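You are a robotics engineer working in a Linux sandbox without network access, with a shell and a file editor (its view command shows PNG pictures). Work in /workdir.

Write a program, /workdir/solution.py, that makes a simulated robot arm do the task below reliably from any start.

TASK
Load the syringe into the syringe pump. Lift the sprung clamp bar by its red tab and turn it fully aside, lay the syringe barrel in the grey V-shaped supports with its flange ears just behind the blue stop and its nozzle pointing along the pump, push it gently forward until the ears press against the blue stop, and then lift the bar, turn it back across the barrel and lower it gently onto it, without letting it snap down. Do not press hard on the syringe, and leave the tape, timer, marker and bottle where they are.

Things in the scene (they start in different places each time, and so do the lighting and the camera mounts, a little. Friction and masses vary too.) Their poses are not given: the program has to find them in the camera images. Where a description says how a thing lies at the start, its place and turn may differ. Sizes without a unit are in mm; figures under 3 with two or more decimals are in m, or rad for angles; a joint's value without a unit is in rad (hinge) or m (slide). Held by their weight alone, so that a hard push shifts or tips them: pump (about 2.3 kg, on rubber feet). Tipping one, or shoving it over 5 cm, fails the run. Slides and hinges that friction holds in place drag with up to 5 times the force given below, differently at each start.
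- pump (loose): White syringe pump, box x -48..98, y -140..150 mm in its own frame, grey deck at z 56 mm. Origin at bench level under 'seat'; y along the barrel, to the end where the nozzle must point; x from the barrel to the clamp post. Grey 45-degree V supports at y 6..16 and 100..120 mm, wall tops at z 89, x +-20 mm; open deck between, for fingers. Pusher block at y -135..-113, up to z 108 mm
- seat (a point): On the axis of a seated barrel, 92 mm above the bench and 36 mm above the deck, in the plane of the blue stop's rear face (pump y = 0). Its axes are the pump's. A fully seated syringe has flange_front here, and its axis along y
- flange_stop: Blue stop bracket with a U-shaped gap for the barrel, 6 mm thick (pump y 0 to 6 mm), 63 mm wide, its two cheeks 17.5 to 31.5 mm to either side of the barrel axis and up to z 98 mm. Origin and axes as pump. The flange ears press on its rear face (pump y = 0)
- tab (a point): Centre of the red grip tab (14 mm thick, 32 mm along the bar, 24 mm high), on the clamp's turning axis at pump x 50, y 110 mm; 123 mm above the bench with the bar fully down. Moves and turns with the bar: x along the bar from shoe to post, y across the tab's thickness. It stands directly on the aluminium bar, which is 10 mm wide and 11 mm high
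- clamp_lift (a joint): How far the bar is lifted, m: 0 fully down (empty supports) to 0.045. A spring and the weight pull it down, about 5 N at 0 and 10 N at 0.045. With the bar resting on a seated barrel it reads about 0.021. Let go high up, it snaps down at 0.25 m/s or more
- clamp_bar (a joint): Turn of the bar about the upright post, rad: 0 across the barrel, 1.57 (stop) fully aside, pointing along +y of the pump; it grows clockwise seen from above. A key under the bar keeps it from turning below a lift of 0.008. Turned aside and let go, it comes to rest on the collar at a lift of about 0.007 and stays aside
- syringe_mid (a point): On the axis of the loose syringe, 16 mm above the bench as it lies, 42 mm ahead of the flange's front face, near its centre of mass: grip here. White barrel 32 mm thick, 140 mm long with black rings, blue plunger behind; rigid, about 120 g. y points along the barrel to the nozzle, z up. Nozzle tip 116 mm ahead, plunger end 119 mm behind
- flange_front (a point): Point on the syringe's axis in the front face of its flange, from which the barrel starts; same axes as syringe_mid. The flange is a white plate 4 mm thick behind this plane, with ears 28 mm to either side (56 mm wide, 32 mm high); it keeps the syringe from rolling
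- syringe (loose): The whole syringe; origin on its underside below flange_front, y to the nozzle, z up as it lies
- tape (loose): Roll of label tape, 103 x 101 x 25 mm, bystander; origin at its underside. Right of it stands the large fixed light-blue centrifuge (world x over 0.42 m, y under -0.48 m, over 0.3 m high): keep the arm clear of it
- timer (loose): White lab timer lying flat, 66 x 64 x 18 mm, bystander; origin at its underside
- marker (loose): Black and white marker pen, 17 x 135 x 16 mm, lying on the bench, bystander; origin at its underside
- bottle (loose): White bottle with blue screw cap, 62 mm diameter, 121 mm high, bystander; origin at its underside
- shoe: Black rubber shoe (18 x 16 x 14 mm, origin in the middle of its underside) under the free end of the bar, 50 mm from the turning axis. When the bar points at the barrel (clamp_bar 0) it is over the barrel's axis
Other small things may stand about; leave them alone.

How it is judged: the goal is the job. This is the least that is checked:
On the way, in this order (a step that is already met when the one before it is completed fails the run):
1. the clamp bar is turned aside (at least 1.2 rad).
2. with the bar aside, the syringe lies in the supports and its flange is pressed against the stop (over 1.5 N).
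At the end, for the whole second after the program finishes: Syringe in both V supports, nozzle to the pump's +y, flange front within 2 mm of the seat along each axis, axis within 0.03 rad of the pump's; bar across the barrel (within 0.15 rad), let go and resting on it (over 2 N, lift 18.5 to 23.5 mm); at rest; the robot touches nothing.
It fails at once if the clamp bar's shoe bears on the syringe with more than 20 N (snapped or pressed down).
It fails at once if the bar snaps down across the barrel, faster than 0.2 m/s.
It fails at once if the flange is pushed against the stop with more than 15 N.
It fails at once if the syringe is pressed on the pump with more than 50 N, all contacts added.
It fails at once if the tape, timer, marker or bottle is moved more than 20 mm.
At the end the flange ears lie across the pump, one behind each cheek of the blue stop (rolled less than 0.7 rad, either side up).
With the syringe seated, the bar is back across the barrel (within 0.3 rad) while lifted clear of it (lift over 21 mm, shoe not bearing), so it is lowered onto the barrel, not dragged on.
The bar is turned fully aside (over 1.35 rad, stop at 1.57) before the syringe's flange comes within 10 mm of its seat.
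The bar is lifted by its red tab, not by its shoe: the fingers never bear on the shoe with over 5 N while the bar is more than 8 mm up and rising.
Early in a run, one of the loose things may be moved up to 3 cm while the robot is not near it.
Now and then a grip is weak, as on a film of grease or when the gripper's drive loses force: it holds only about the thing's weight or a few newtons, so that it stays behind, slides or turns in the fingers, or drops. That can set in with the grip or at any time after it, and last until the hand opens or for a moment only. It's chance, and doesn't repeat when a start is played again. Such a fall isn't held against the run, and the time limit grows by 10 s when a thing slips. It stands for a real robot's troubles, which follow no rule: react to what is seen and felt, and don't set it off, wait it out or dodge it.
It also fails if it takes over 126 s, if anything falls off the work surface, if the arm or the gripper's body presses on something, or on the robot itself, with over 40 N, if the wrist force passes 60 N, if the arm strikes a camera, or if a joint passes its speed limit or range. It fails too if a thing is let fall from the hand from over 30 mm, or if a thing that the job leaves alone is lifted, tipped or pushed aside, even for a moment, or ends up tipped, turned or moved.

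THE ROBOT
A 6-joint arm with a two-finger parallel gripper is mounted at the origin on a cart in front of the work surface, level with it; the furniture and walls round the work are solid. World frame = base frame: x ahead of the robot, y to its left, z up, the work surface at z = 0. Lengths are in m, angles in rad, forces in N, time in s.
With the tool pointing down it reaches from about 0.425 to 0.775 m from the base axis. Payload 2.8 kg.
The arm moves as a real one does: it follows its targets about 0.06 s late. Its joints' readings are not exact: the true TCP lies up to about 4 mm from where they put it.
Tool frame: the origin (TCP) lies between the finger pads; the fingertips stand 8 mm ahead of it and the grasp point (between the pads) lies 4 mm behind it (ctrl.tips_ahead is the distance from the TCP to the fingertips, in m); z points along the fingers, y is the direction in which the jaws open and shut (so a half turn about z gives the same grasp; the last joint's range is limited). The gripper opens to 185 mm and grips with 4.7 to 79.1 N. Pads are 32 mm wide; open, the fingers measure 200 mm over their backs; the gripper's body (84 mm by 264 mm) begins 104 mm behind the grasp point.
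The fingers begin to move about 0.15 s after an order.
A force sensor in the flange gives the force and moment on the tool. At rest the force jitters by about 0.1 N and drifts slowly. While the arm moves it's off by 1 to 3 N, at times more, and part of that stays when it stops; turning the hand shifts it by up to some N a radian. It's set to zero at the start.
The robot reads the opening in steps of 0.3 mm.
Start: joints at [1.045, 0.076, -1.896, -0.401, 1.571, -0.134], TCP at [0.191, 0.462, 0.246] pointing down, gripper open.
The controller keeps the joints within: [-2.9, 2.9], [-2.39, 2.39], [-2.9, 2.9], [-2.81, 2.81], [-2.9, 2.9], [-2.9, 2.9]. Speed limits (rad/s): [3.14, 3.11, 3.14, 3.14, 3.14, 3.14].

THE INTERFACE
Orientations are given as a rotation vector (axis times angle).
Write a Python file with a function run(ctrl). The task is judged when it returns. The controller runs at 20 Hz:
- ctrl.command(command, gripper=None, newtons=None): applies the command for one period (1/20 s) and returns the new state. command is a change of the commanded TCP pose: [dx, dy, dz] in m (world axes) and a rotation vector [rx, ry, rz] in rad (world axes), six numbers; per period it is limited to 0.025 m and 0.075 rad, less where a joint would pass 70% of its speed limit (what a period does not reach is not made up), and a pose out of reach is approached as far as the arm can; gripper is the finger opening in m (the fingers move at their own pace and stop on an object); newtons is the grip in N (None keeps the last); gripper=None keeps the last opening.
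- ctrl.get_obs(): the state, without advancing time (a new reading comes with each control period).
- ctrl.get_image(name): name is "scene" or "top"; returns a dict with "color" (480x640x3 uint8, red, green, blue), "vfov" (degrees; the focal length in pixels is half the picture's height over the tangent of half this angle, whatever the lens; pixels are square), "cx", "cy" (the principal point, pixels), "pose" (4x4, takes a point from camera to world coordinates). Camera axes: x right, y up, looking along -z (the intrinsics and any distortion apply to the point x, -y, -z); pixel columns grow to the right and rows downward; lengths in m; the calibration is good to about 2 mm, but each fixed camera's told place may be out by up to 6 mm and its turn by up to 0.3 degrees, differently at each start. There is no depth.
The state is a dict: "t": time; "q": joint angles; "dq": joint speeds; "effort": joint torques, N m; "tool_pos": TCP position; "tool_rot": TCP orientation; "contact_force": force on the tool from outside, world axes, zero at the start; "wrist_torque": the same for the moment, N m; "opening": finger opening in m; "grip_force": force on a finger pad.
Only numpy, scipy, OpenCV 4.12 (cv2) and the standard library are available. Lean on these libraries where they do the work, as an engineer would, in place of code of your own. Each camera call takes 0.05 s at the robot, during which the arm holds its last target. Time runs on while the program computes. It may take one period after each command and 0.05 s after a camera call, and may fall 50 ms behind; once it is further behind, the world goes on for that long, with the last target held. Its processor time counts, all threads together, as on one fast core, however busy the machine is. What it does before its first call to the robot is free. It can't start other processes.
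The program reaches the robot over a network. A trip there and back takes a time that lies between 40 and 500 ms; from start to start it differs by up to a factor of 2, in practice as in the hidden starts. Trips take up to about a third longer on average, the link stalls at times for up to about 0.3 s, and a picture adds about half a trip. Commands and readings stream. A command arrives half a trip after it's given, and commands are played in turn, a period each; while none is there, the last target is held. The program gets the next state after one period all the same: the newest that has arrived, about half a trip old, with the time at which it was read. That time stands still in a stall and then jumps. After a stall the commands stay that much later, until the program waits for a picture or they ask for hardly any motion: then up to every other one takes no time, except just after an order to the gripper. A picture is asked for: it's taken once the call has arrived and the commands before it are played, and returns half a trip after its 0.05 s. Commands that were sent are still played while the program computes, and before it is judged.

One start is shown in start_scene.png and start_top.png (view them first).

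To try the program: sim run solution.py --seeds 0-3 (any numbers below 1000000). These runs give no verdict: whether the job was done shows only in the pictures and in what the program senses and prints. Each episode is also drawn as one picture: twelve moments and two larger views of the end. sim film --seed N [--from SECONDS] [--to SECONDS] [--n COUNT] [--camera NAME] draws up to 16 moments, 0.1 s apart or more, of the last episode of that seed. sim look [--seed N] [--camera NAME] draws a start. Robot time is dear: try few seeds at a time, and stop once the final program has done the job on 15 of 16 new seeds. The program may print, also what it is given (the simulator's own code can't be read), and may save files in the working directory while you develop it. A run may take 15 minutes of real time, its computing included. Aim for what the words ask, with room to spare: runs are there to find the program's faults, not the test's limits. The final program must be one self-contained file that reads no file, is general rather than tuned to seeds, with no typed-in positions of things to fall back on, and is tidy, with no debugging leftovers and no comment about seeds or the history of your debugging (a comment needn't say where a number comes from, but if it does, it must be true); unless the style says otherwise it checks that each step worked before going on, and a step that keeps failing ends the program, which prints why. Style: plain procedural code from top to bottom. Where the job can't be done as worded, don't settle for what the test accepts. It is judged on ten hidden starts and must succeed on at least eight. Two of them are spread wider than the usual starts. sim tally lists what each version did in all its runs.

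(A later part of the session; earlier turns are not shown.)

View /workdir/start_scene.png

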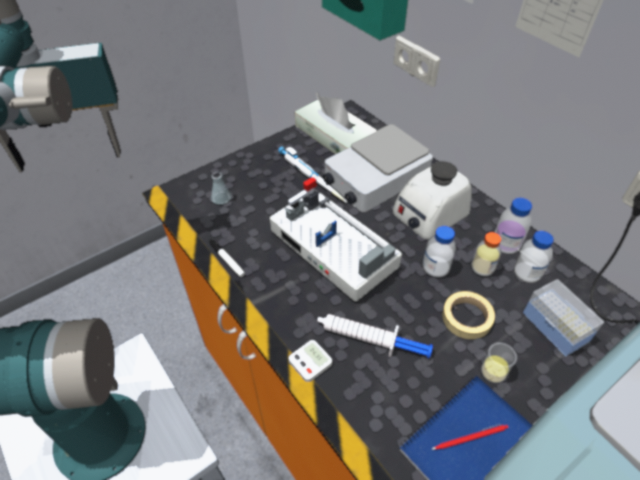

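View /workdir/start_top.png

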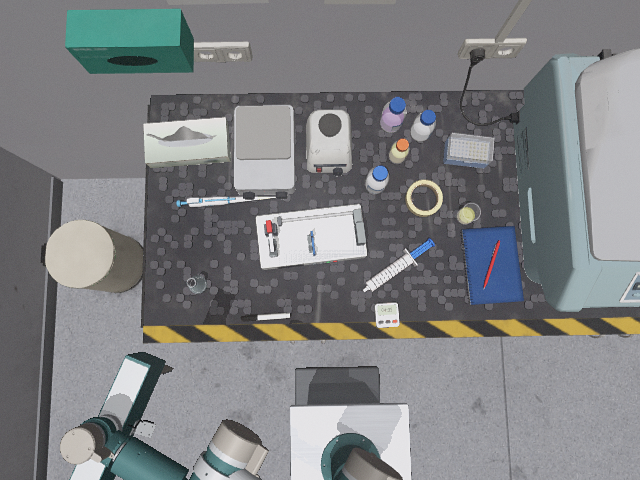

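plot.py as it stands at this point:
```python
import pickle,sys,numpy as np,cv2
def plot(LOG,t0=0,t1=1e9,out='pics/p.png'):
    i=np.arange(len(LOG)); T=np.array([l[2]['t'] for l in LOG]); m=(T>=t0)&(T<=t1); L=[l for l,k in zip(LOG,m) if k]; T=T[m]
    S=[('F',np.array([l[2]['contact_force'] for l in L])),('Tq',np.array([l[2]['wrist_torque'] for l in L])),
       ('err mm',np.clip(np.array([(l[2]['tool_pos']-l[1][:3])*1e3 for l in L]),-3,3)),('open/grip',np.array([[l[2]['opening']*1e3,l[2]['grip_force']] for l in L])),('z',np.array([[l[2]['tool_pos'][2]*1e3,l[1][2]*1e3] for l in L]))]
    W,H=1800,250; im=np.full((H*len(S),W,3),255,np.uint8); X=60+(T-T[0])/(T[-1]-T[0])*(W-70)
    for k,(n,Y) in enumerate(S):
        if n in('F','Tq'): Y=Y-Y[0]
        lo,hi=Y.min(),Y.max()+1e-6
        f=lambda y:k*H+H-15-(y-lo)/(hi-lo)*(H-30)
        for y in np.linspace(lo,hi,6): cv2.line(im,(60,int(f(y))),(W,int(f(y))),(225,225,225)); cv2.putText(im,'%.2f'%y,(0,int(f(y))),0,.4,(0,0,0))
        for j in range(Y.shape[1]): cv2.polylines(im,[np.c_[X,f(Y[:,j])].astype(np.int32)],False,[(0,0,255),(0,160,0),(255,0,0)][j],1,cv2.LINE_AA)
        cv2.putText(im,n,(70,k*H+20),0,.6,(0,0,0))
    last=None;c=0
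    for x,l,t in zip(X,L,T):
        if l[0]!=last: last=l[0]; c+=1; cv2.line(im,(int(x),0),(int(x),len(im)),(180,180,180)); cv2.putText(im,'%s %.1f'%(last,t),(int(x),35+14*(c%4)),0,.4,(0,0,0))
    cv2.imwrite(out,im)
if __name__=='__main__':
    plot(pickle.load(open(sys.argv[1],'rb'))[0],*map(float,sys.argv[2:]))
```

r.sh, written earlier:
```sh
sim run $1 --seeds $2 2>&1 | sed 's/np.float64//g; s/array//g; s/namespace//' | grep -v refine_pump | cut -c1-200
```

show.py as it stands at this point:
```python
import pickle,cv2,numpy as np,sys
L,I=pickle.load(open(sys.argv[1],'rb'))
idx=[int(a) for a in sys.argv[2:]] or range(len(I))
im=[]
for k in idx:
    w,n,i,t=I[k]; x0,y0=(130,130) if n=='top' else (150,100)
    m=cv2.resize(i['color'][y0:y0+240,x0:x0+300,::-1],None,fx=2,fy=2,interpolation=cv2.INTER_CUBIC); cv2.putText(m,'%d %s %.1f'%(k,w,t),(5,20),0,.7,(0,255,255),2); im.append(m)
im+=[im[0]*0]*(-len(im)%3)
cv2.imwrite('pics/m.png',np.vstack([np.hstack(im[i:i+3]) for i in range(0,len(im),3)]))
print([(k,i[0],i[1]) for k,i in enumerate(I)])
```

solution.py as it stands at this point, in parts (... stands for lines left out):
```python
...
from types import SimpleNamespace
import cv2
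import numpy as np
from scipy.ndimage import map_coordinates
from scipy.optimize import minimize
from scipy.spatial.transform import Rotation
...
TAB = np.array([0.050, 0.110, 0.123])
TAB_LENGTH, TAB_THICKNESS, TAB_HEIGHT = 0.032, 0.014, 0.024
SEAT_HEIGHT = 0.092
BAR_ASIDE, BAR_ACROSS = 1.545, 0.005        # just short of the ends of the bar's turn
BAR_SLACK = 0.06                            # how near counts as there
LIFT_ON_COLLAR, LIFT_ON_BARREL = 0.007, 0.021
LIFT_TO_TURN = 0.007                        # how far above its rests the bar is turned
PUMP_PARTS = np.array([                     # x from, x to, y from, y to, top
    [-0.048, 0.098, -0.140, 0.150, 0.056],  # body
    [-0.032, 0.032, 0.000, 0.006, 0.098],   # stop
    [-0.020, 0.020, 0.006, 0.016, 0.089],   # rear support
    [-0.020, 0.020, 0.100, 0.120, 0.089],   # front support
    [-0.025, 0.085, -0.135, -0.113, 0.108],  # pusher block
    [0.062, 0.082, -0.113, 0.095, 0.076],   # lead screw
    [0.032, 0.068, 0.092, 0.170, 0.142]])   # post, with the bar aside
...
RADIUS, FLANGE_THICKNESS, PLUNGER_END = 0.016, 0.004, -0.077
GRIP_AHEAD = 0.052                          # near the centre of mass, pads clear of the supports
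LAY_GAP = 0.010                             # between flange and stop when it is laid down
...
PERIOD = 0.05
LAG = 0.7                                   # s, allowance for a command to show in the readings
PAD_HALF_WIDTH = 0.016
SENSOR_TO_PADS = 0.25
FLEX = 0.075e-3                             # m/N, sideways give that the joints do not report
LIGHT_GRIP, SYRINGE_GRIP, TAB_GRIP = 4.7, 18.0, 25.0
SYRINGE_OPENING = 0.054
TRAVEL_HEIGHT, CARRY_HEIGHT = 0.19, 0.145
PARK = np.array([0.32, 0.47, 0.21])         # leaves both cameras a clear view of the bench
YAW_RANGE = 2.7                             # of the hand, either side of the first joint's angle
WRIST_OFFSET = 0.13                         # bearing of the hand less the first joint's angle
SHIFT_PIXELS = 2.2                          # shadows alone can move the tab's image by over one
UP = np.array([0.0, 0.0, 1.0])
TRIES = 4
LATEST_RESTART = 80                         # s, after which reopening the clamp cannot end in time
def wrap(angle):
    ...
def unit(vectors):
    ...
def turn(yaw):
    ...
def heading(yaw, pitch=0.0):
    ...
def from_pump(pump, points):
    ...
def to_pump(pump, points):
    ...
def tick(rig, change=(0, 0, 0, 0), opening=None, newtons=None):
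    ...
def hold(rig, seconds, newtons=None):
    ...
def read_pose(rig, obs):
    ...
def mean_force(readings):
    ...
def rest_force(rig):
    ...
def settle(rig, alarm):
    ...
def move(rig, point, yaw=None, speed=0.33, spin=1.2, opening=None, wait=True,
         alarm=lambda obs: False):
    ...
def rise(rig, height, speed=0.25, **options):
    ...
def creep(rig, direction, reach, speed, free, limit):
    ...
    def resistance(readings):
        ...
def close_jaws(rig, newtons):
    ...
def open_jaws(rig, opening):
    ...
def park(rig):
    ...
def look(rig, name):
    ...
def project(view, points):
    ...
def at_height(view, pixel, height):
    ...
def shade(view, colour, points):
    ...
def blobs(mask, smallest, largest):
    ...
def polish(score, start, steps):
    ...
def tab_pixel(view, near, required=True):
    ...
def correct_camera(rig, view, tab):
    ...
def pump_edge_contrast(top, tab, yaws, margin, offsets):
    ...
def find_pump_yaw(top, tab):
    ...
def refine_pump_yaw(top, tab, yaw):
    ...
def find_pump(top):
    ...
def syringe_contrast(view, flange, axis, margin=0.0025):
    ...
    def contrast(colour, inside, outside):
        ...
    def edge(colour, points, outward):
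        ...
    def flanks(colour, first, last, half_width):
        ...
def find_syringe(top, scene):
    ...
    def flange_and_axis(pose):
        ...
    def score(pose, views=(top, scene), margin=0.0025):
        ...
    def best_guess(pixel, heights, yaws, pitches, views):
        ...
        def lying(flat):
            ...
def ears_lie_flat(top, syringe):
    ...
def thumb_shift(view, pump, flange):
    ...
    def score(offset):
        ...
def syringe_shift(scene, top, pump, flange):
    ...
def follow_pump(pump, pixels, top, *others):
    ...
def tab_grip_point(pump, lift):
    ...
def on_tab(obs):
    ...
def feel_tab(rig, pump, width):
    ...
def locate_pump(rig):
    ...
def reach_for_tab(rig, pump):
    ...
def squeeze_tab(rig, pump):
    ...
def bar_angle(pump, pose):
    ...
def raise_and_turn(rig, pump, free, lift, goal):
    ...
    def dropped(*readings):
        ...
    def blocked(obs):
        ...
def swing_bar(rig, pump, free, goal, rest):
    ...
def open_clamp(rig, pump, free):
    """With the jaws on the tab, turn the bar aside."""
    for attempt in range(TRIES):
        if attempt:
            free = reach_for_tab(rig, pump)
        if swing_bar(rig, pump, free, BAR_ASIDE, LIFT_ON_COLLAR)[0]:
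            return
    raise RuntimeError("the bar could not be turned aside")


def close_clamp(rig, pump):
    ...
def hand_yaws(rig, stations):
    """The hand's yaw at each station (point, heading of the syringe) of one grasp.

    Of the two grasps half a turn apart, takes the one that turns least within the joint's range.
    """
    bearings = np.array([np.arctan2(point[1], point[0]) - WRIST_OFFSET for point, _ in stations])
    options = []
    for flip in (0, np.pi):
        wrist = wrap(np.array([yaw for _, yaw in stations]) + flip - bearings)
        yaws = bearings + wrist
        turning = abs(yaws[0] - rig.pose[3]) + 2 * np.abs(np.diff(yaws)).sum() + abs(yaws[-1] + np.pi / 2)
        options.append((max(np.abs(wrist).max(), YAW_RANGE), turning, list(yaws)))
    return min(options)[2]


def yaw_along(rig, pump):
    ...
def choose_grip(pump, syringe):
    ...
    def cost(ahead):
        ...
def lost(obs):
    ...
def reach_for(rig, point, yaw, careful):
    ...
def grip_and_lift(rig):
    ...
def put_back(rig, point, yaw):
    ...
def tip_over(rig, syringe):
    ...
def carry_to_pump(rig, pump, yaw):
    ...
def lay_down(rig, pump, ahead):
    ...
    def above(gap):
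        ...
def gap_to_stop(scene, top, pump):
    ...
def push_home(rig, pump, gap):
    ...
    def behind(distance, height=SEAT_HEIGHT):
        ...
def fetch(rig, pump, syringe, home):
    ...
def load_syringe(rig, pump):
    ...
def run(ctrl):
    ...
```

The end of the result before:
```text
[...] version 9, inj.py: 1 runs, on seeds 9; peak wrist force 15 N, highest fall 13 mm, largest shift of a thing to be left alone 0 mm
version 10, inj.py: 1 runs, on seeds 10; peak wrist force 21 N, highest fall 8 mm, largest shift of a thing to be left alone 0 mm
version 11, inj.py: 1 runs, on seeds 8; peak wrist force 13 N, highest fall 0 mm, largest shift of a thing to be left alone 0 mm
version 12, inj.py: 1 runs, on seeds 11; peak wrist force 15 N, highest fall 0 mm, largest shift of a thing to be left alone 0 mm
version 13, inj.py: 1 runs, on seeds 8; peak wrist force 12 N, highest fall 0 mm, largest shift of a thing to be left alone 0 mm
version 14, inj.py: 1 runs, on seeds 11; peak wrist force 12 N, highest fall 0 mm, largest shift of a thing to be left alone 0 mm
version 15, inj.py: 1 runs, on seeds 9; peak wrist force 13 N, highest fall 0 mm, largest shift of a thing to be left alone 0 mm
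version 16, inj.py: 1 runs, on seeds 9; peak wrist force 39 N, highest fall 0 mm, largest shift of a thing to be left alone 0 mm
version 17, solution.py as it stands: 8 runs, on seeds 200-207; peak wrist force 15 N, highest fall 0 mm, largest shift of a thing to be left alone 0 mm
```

```bash
cd /workdir && cat solution.py harness.py > dbg.py && sim run dbg.py --seeds 204 2>&1 | sed 's/np.float64//g; s/array//g; s/namespace//' | cut -c1-220
```

```text
seed 204: stopped at 126.01 s: out of time (126.01 s, 1.23 s of it while the program computed)
  peaks (forces smoothed over 0.04 s; joint_speed as a share of its limit): {'wrist_N': 12.36, 'joint_speed': 0.37}
  printed:
    0.0     refine_pump_yaw -0.11375232280515679
    0.0     find_pump (tab=([0.5749, 0.341 , 0.123 ]), yaw=(-0.11375232280515679), lift=0.0, angle=0.0)
    7.8     creep (first=([0.5754, 0.3414, 0.143 ]), last=([0.5758, 0.3416, 0.1429]), force=([-5.3472, -2.8458,  9.4287]))
    25.7     creep (first=([0.5721, 0.3439, 0.1325]), last=([0.5727, 0.3441, 0.1325]), force=([-9.2547, -6.0517,  0.3143]))
    26.9 bar at 1.54 rad, lift 7.5 mm
    28.4 the pump has moved
    28.4     refine_pump_yaw -0.1339737960471152
    28.4     refine_pump_yaw -0.13396881135932034
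    28.4     find_syringe (flange=([ 0.4715, -0.1911,  0.016 ]), axis=([ 0.6437, -0.7653,  0.    ]), yaw=(-0.8715001471284105), on_bench=np.True_)
    40.5     thumb_shift -0.009795257568359356
    40.5     thumb_shift -0.007238220214843729
    44.6     creep (first=([0.5166, 0.2849, 0.0948]), last=([0.5165, 0.2849, 0.0945]), force=([-7.8422,  0.3301,  4.1304]))
    45.6     thumb_shift -0.0029796466827392326
    45.6     thumb_shift 0.0015207519531250295
    56.4     creep (first=([0.5083, 0.2207, 0.0926]), last=([0.5083, 0.2207, 0.0926]), force=([-3.2393, -4.2927,  2.0114]))
    57.5 flange pressed with 4.7 N, +4.6 mm from the expected place
    57.5 the flange did not meet the stop
    59.1     refine_pump_yaw -0.13584620267904346
    59.1     find_syringe (flange=([0.5103, 0.2376, 0.0915]), axis=([0.1181, 0.9919, 0.0477]), yaw=(1.4522642165665822), on_bench=np.False_)
    59.1     thumb_shift 0.007914505004882848
    59.1     thumb_shift 0.010856544494628943
    71.6     creep (first=([0.508 , 0.2207, 0.0926]), last=([0.5081, 0.2207, 0.0926]), force=([-3.2291, -5.8193,  3.0727]))
    72.7 flange pressed with 6.2 N, +4.5 mm from the expected place
    72.7 the flange did not meet the stop
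    74.4     refine_pump_yaw -0.13544550997423271
    74.4     find_syringe (flange=([0.5104, 0.2376, 0.0907]), axis=([0.1168, 0.992 , 0.0487]), yaw=(1.4536357692380704), on_bench=np.False_)
    74.4     thumb_shift 0.00771047973632816
    74.4     thumb_shift 0.011612237930297888
    87.2     creep (first=([0.5081, 0.2207, 0.0926]), last=([0.5081, 0.2207, 0.0926]), force=([-3.111 , -5.3703,  2.9691]))
    88.3 flange pressed with 5.7 N, +4.5 mm from the expected place
    88.3 the flange did not meet the stop
    89.9     refine_pump_yaw -0.13582709806258747
    89.9     find_syringe (flange=([0.5103, 0.2376, 0.0913]), axis=([0.1167, 0.992 , 0.0479]), yaw=(1.4536765201846782), on_bench=np.False_)
    89.9     thumb_shift 0.007939355850219761
    89.9     thumb_shift 0.011081039428710976
    102.8     creep (first=([0.508 , 0.2207, 0.0926]), last=([0.508 , 0.2207, 0.0926]), force=([-3.3764, -5.665 ,  3.0538]))
    103.9 flange pressed with 6.1 N, +4.5 mm from the expected place
    103.9 the flange did not meet the stop
    105.3     refine_pump_yaw -0.13543824797971038
    105.3     find_syringe (flange=([0.5102, 0.2376, 0.0915]), axis=([0.1162, 0.992 , 0.0489]), yaw=(1.4542121003276853), on_bench=np.False_)
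    105.3     thumb_shift 0.008665491104126012
    105.3     thumb_shift 0.011030220985412635
    118.5     creep (first=([0.508 , 0.2207, 0.0926]), last=([0.5081, 0.2207, 0.0926]), force=([-3.4641, -4.8411,  3.4698]))
    119.6 flange pressed with 5.3 N, +4.5 mm from the expected place
    119.6 the flange did not meet the stop
    121.2     refine_pump_yaw -0.13549321753798305
    121.2     find_syringe (flange=([0.5103, 0.2378, 0.0905]), axis=([0.1183, 0.9922, 0.0381]), yaw=(1.4520844935694817), on_bench=np.False_)
    121.2     thumb_shift 0.008701660156250035
    121.2     thumb_shift 0.010864791870117225
    125.9 shift {'top': ([-0.0051,  0.0019, -0.0004]), 'scene': ([-0.0033,  0.0003, -0.0016])} dz 3.8111245904082214e-05
    125.9 logs/0.1032.pkl
seed 204 drawn, picture: /workdir/pics/film_31_204.png
1 run
```

```bash
cd /workdir && cat > d204.py <<'E'
import pickle,cv2,numpy as np
import solution as S
from types import SimpleNamespace as N
L,I=pickle.load(open('logs/0.1032.pkl','rb'))
print([(k,i[0],i[1],round(i[3],1)) for k,i in enumerate(I)])
class C:
    def __init__(s,im): s.im=im
    def get_image(s,n): return s.im
def view(k,shift=np.zeros(3)):
    return S.look(N(ctrl=C(I[k][2]),camera_shift={I[k][1]:shift}),I[k][1])
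out=[]
for k in (0,1,2,3,4,9,10):
    v=view(k)
    p=S.tab_pixel(v,np.array([.574,.342,.125]),False)
    print(k,I[k][1],p,None if p is None else S.at_height(v,p,.123 if k<3 else .130))
    c=S.project(v,np.array([.54,.29,.1])).astype(int)
    m=I[k][2]['color'][c[1]-60:c[1]+60,c[0]-75:c[0]+75,::-1]
    m=cv2.resize(m,None,fx=4,fy=4,interpolation=cv2.INTER_CUBIC); cv2.putText(m,str(k),(5,20),0,.7,(0,255,255),2);out.append(m)
out+=[out[0]*0]*2
cv2.imwrite('pics/m.png',np.vstack([np.hstack(out[i:i+3]) for i in (0,3,6)]))
E
python3 d204.py; python3 plot.py logs/0.1032.pkl 7 29
```

View /workdir/pics/m.png

View /workdir/pics/p.png

```text
[(0, 'locate_pump', 'scene', 0), (1, 'locate_pump', 'top', 0), (2, 'locate_pump', 'scene', 2.6), (3, 'load_syringe', 'scene', 28.4), (4, 'load_syringe', 'top', 28.4), (5, 'carry_to_pump', 'scene', 39.7), (6, 'carry_to_pump', 'top', 39.7), (7, 'load_syringe', 'scene', 45.6), (8, 'load_syringe', 'top', 45.6), (9, 'load_syringe', 'scene', 59.1), (10, 'load_syringe', 'top', 59.1), (11, 'load_syringe', 'scene', 74.4), (12, 'load_syringe', 'top', 74.4), (13, 'load_syringe', 'scene', 89.9), (14, 'load_syringe', 'top', 89.9), (15, 'load_syringe', 'scene', 105.3), (16, 'load_syringe', 'top', 105.3), (17, 'load_syringe', 'scene', 121.2), (18, 'load_syringe', 'top', 121.2)]
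0 scene [247.47530864 157.45679012] [0.57463781 0.34556385 0.123     ]
1 top [212.24137931 237.03448276] [0.57491908 0.34101135 0.123     ]
2 scene [247.63265306 157.85714286] [0.57409101 0.34405759 0.123     ]
3 scene [250.24193548 155.25      ] [0.58033603 0.34066128 0.13      ]
4 top [213.44047619 234.79761905] [0.5794642 0.3366559 0.13     ]
9 scene [250.16260163 155.13821138] [0.58042408 0.34113586 0.13      ]
10 top [213.5060241  234.77108434] [0.57953145 0.33649242 0.13      ]
```

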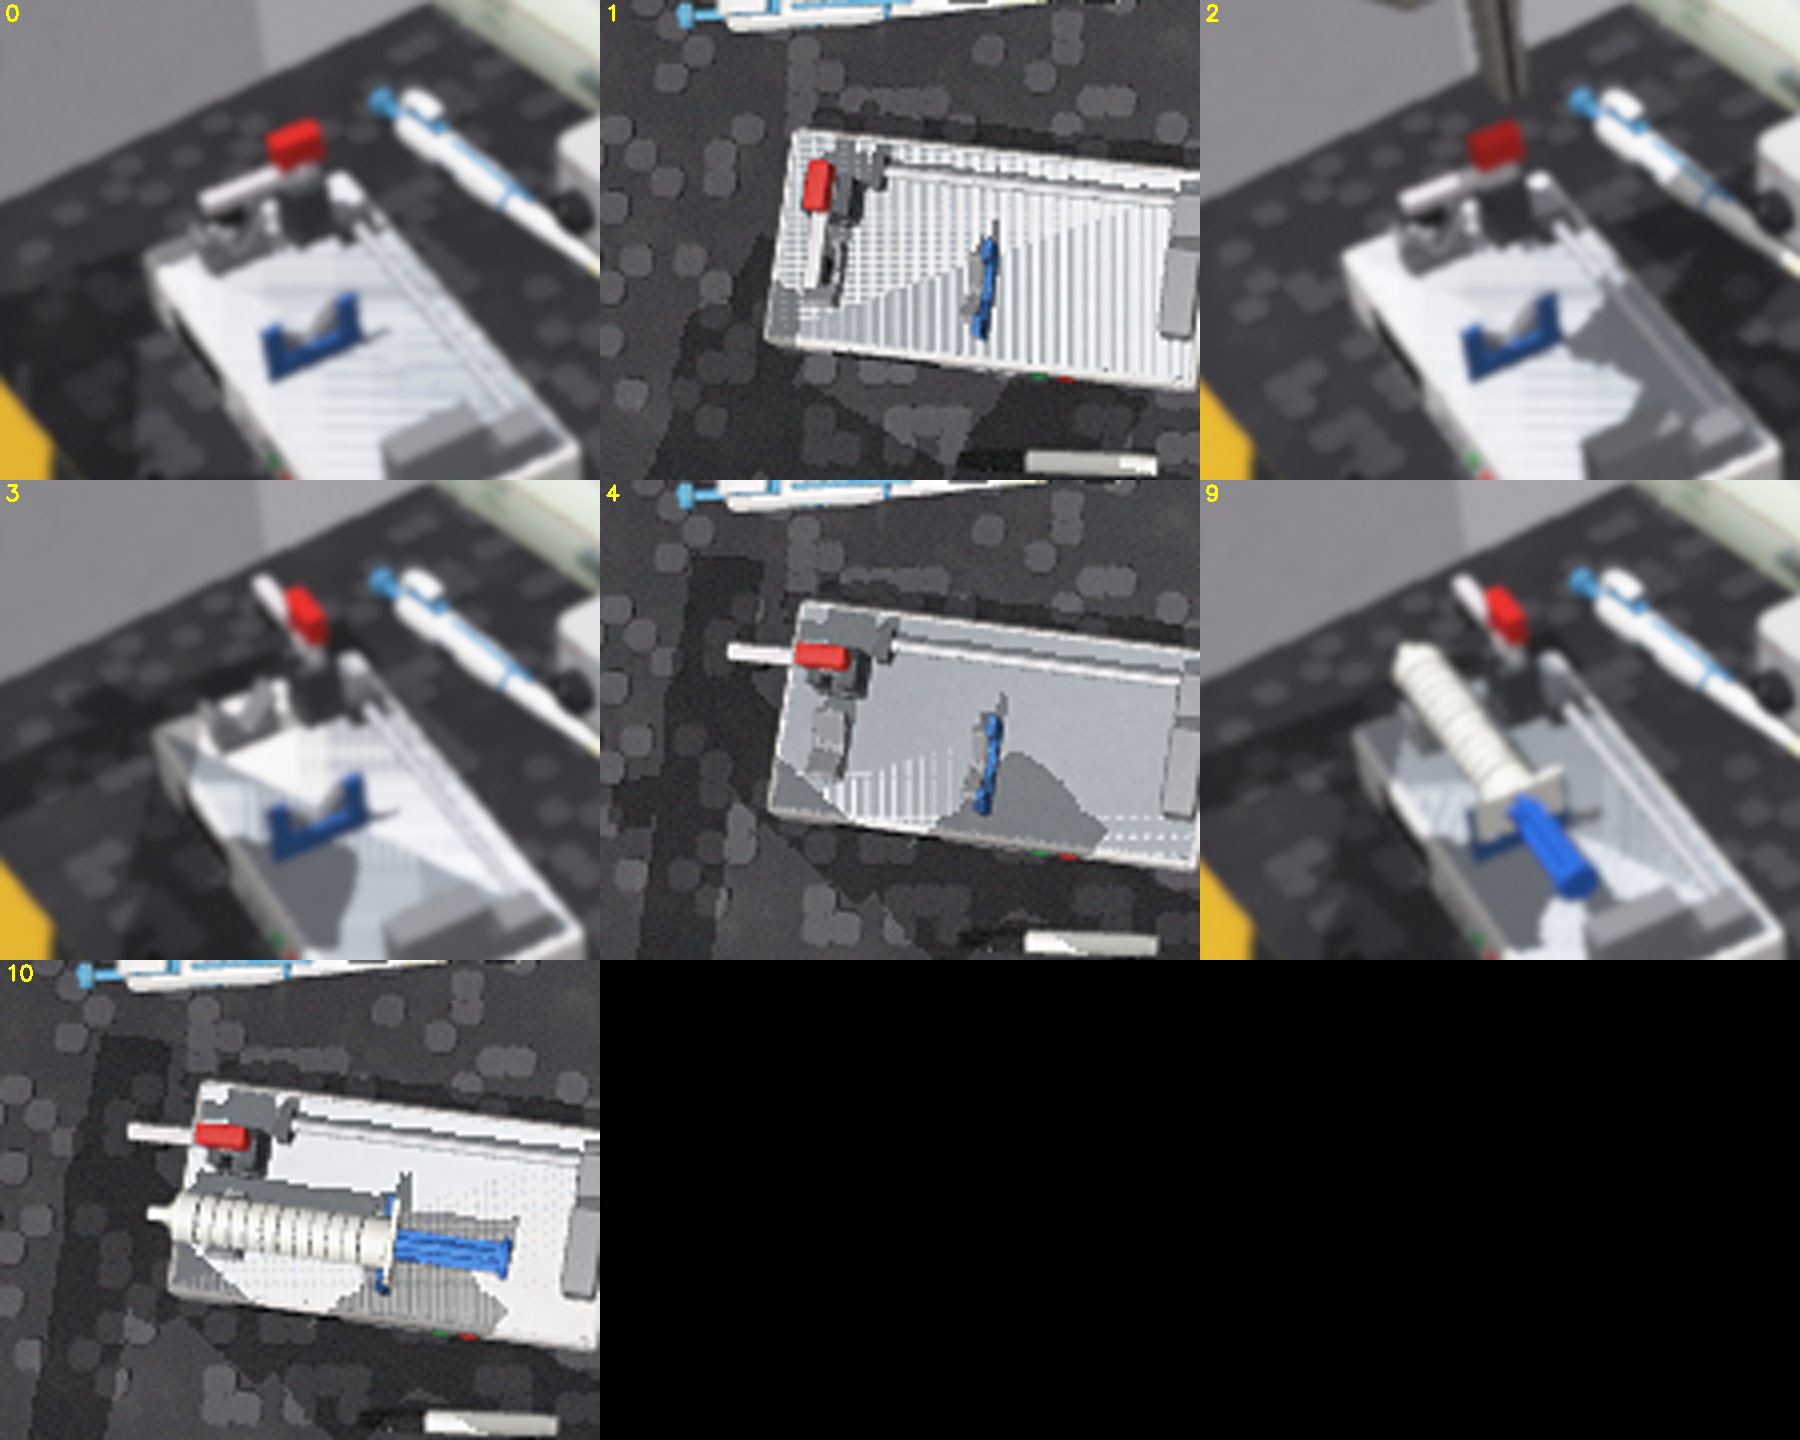

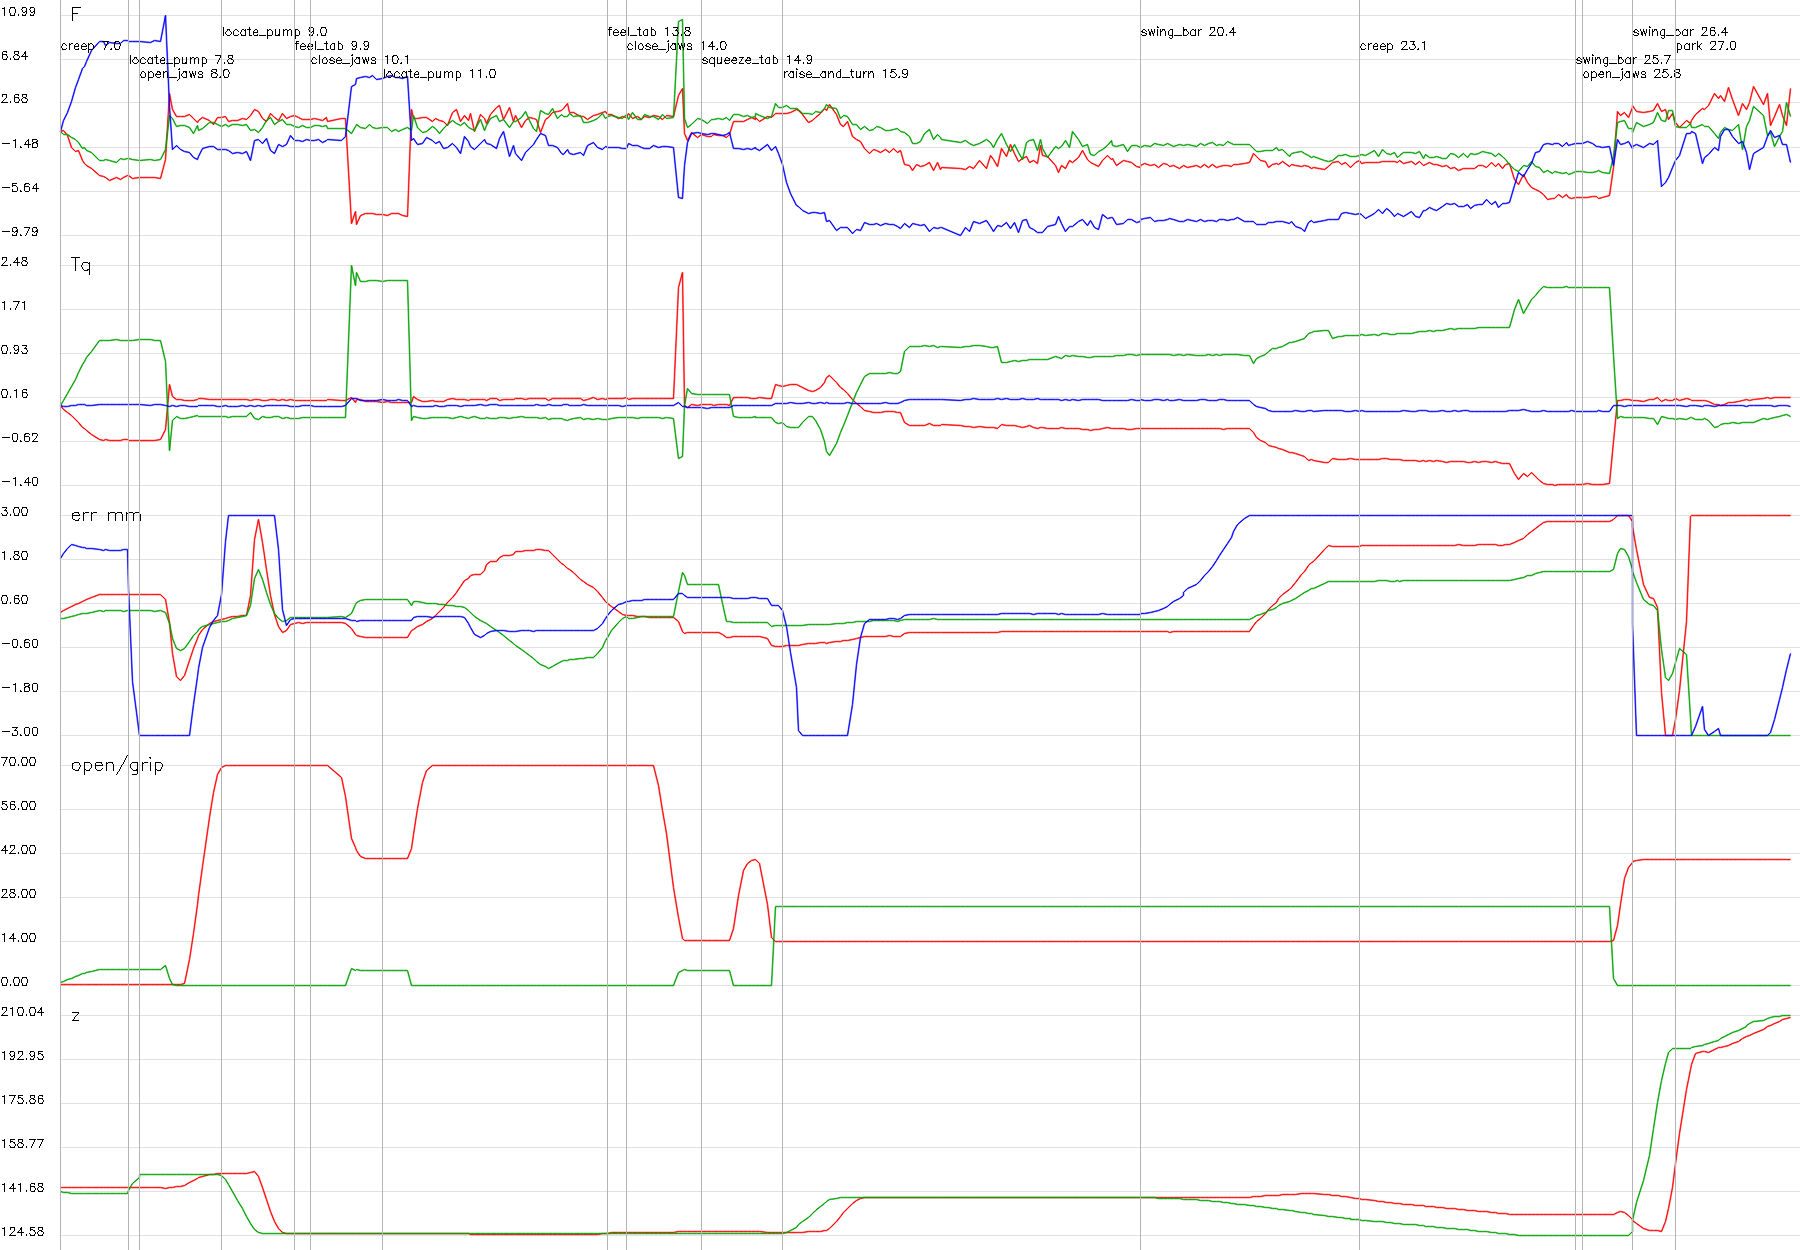

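```bash
cd /workdir && python3 - <<'E'
s=open('solution.py').read()
a='''        if swing_bar(rig, pump, free, BAR_ASIDE, LIFT_ON_COLLAR)[0]:
            return
'''
b='''        if swing_bar(rig, pump, free, BAR_ASIDE, LIFT_ON_COLLAR)[0]:
            # The jaws can slide the pump as they close. Tie the camera to the tab as it was
            # last felt, so that this is not taken for a later move.
            correct_camera(rig, look(rig, "scene"), pump.tab + LIFT_ON_COLLAR * UP)
            return
'''
assert a in s; s=s.replace(a,b)
a='''        turning = abs(yaws[0] - rig.pose[3]) + 2 * np.abs(np.diff(yaws)).sum() + abs(yaws[-1] + np.pi / 2)
'''
b='''        turning = abs(yaws[0] - rig.pose[3]) + 2 * np.abs(np.diff(yaws)).sum() \\
            + abs(yaws[-1] + np.pi / 2)
'''
assert a in s; s=s.replace(a,b)
open('solution.py','w').write(s)
E
python3 -m pyflakes solution.py; cat solution.py harness.py > dbg.py && sh r.sh dbg.py 204
```

```text
seed 204: ran (78.56 s, 0.18 s of it while the program computed)
  peaks (forces smoothed over 0.04 s; joint_speed as a share of its limit): {'wrist_N': 12.36, 'joint_speed': 0.4}
  printed:
    0.0     find_pump (tab=([0.5749, 0.341 , 0.123 ]), yaw=(-0.11375232280515679), lift=0.0, angle=0.0)
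    7.8     creep (first=([0.5754, 0.3414, 0.143 ]), last=([0.5758, 0.3416, 0.1429]), force=([-5.3472, -2.8458,  9.4287]))
    25.7     creep (first=([0.5721, 0.3439, 0.1325]), last=([0.5727, 0.3441, 0.1325]), force=([-9.2547, -6.0517,  0.3143]))
    26.9 bar at 1.54 rad, lift 7.5 mm
    28.8     find_syringe (flange=([ 0.4691, -0.1861,  0.016 ]), axis=([ 0.6443, -0.7648,  0.    ]), yaw=(-0.8706808472250361), on_bench=np.True_)
    40.7     thumb_shift 0.0012644577026367475
    40.7     thumb_shift 0.002718023300170929
    46.2     creep (first=([0.5135, 0.2805, 0.0933]), last=([0.5136, 0.2806, 0.093 ]), force=([ 1.2357, -0.4041,  5.9881]))
    47.2     thumb_shift -0.0025674552917480217
    47.2     thumb_shift 0.0017464599609375295
    54.6     creep (first=([0.5052, 0.2211, 0.0926]), last=([0.5052, 0.2211, 0.0926]), force=([-2.9428, -5.5956,  2.332 ]))
    55.7 flange pressed with 5.9 N, -0.4 mm from the expected place
    75.5     creep (first=([0.5753, 0.3452, 0.146 ]), last=([0.5756, 0.3453, 0.146 ]), force=([-8.1997, -5.6813, -2.719 ]))
    76.7 bar at 0.00 rad, lift 21.0 mm
    76.7     thumb_shift 0.0004339179992676059
    76.7 done: the syringe is seated and clamped
    76.7 shift {'top': ([-0.0075,  0.0069,  0.0002]), 'scene': ([-0.0075,  0.0042,  0.0002])} dz 3.8111245904082214e-05
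    76.7 logs/0.1032.pkl
seed 204 drawn, picture: /workdir/pics/film_32_204.png
1 run
```

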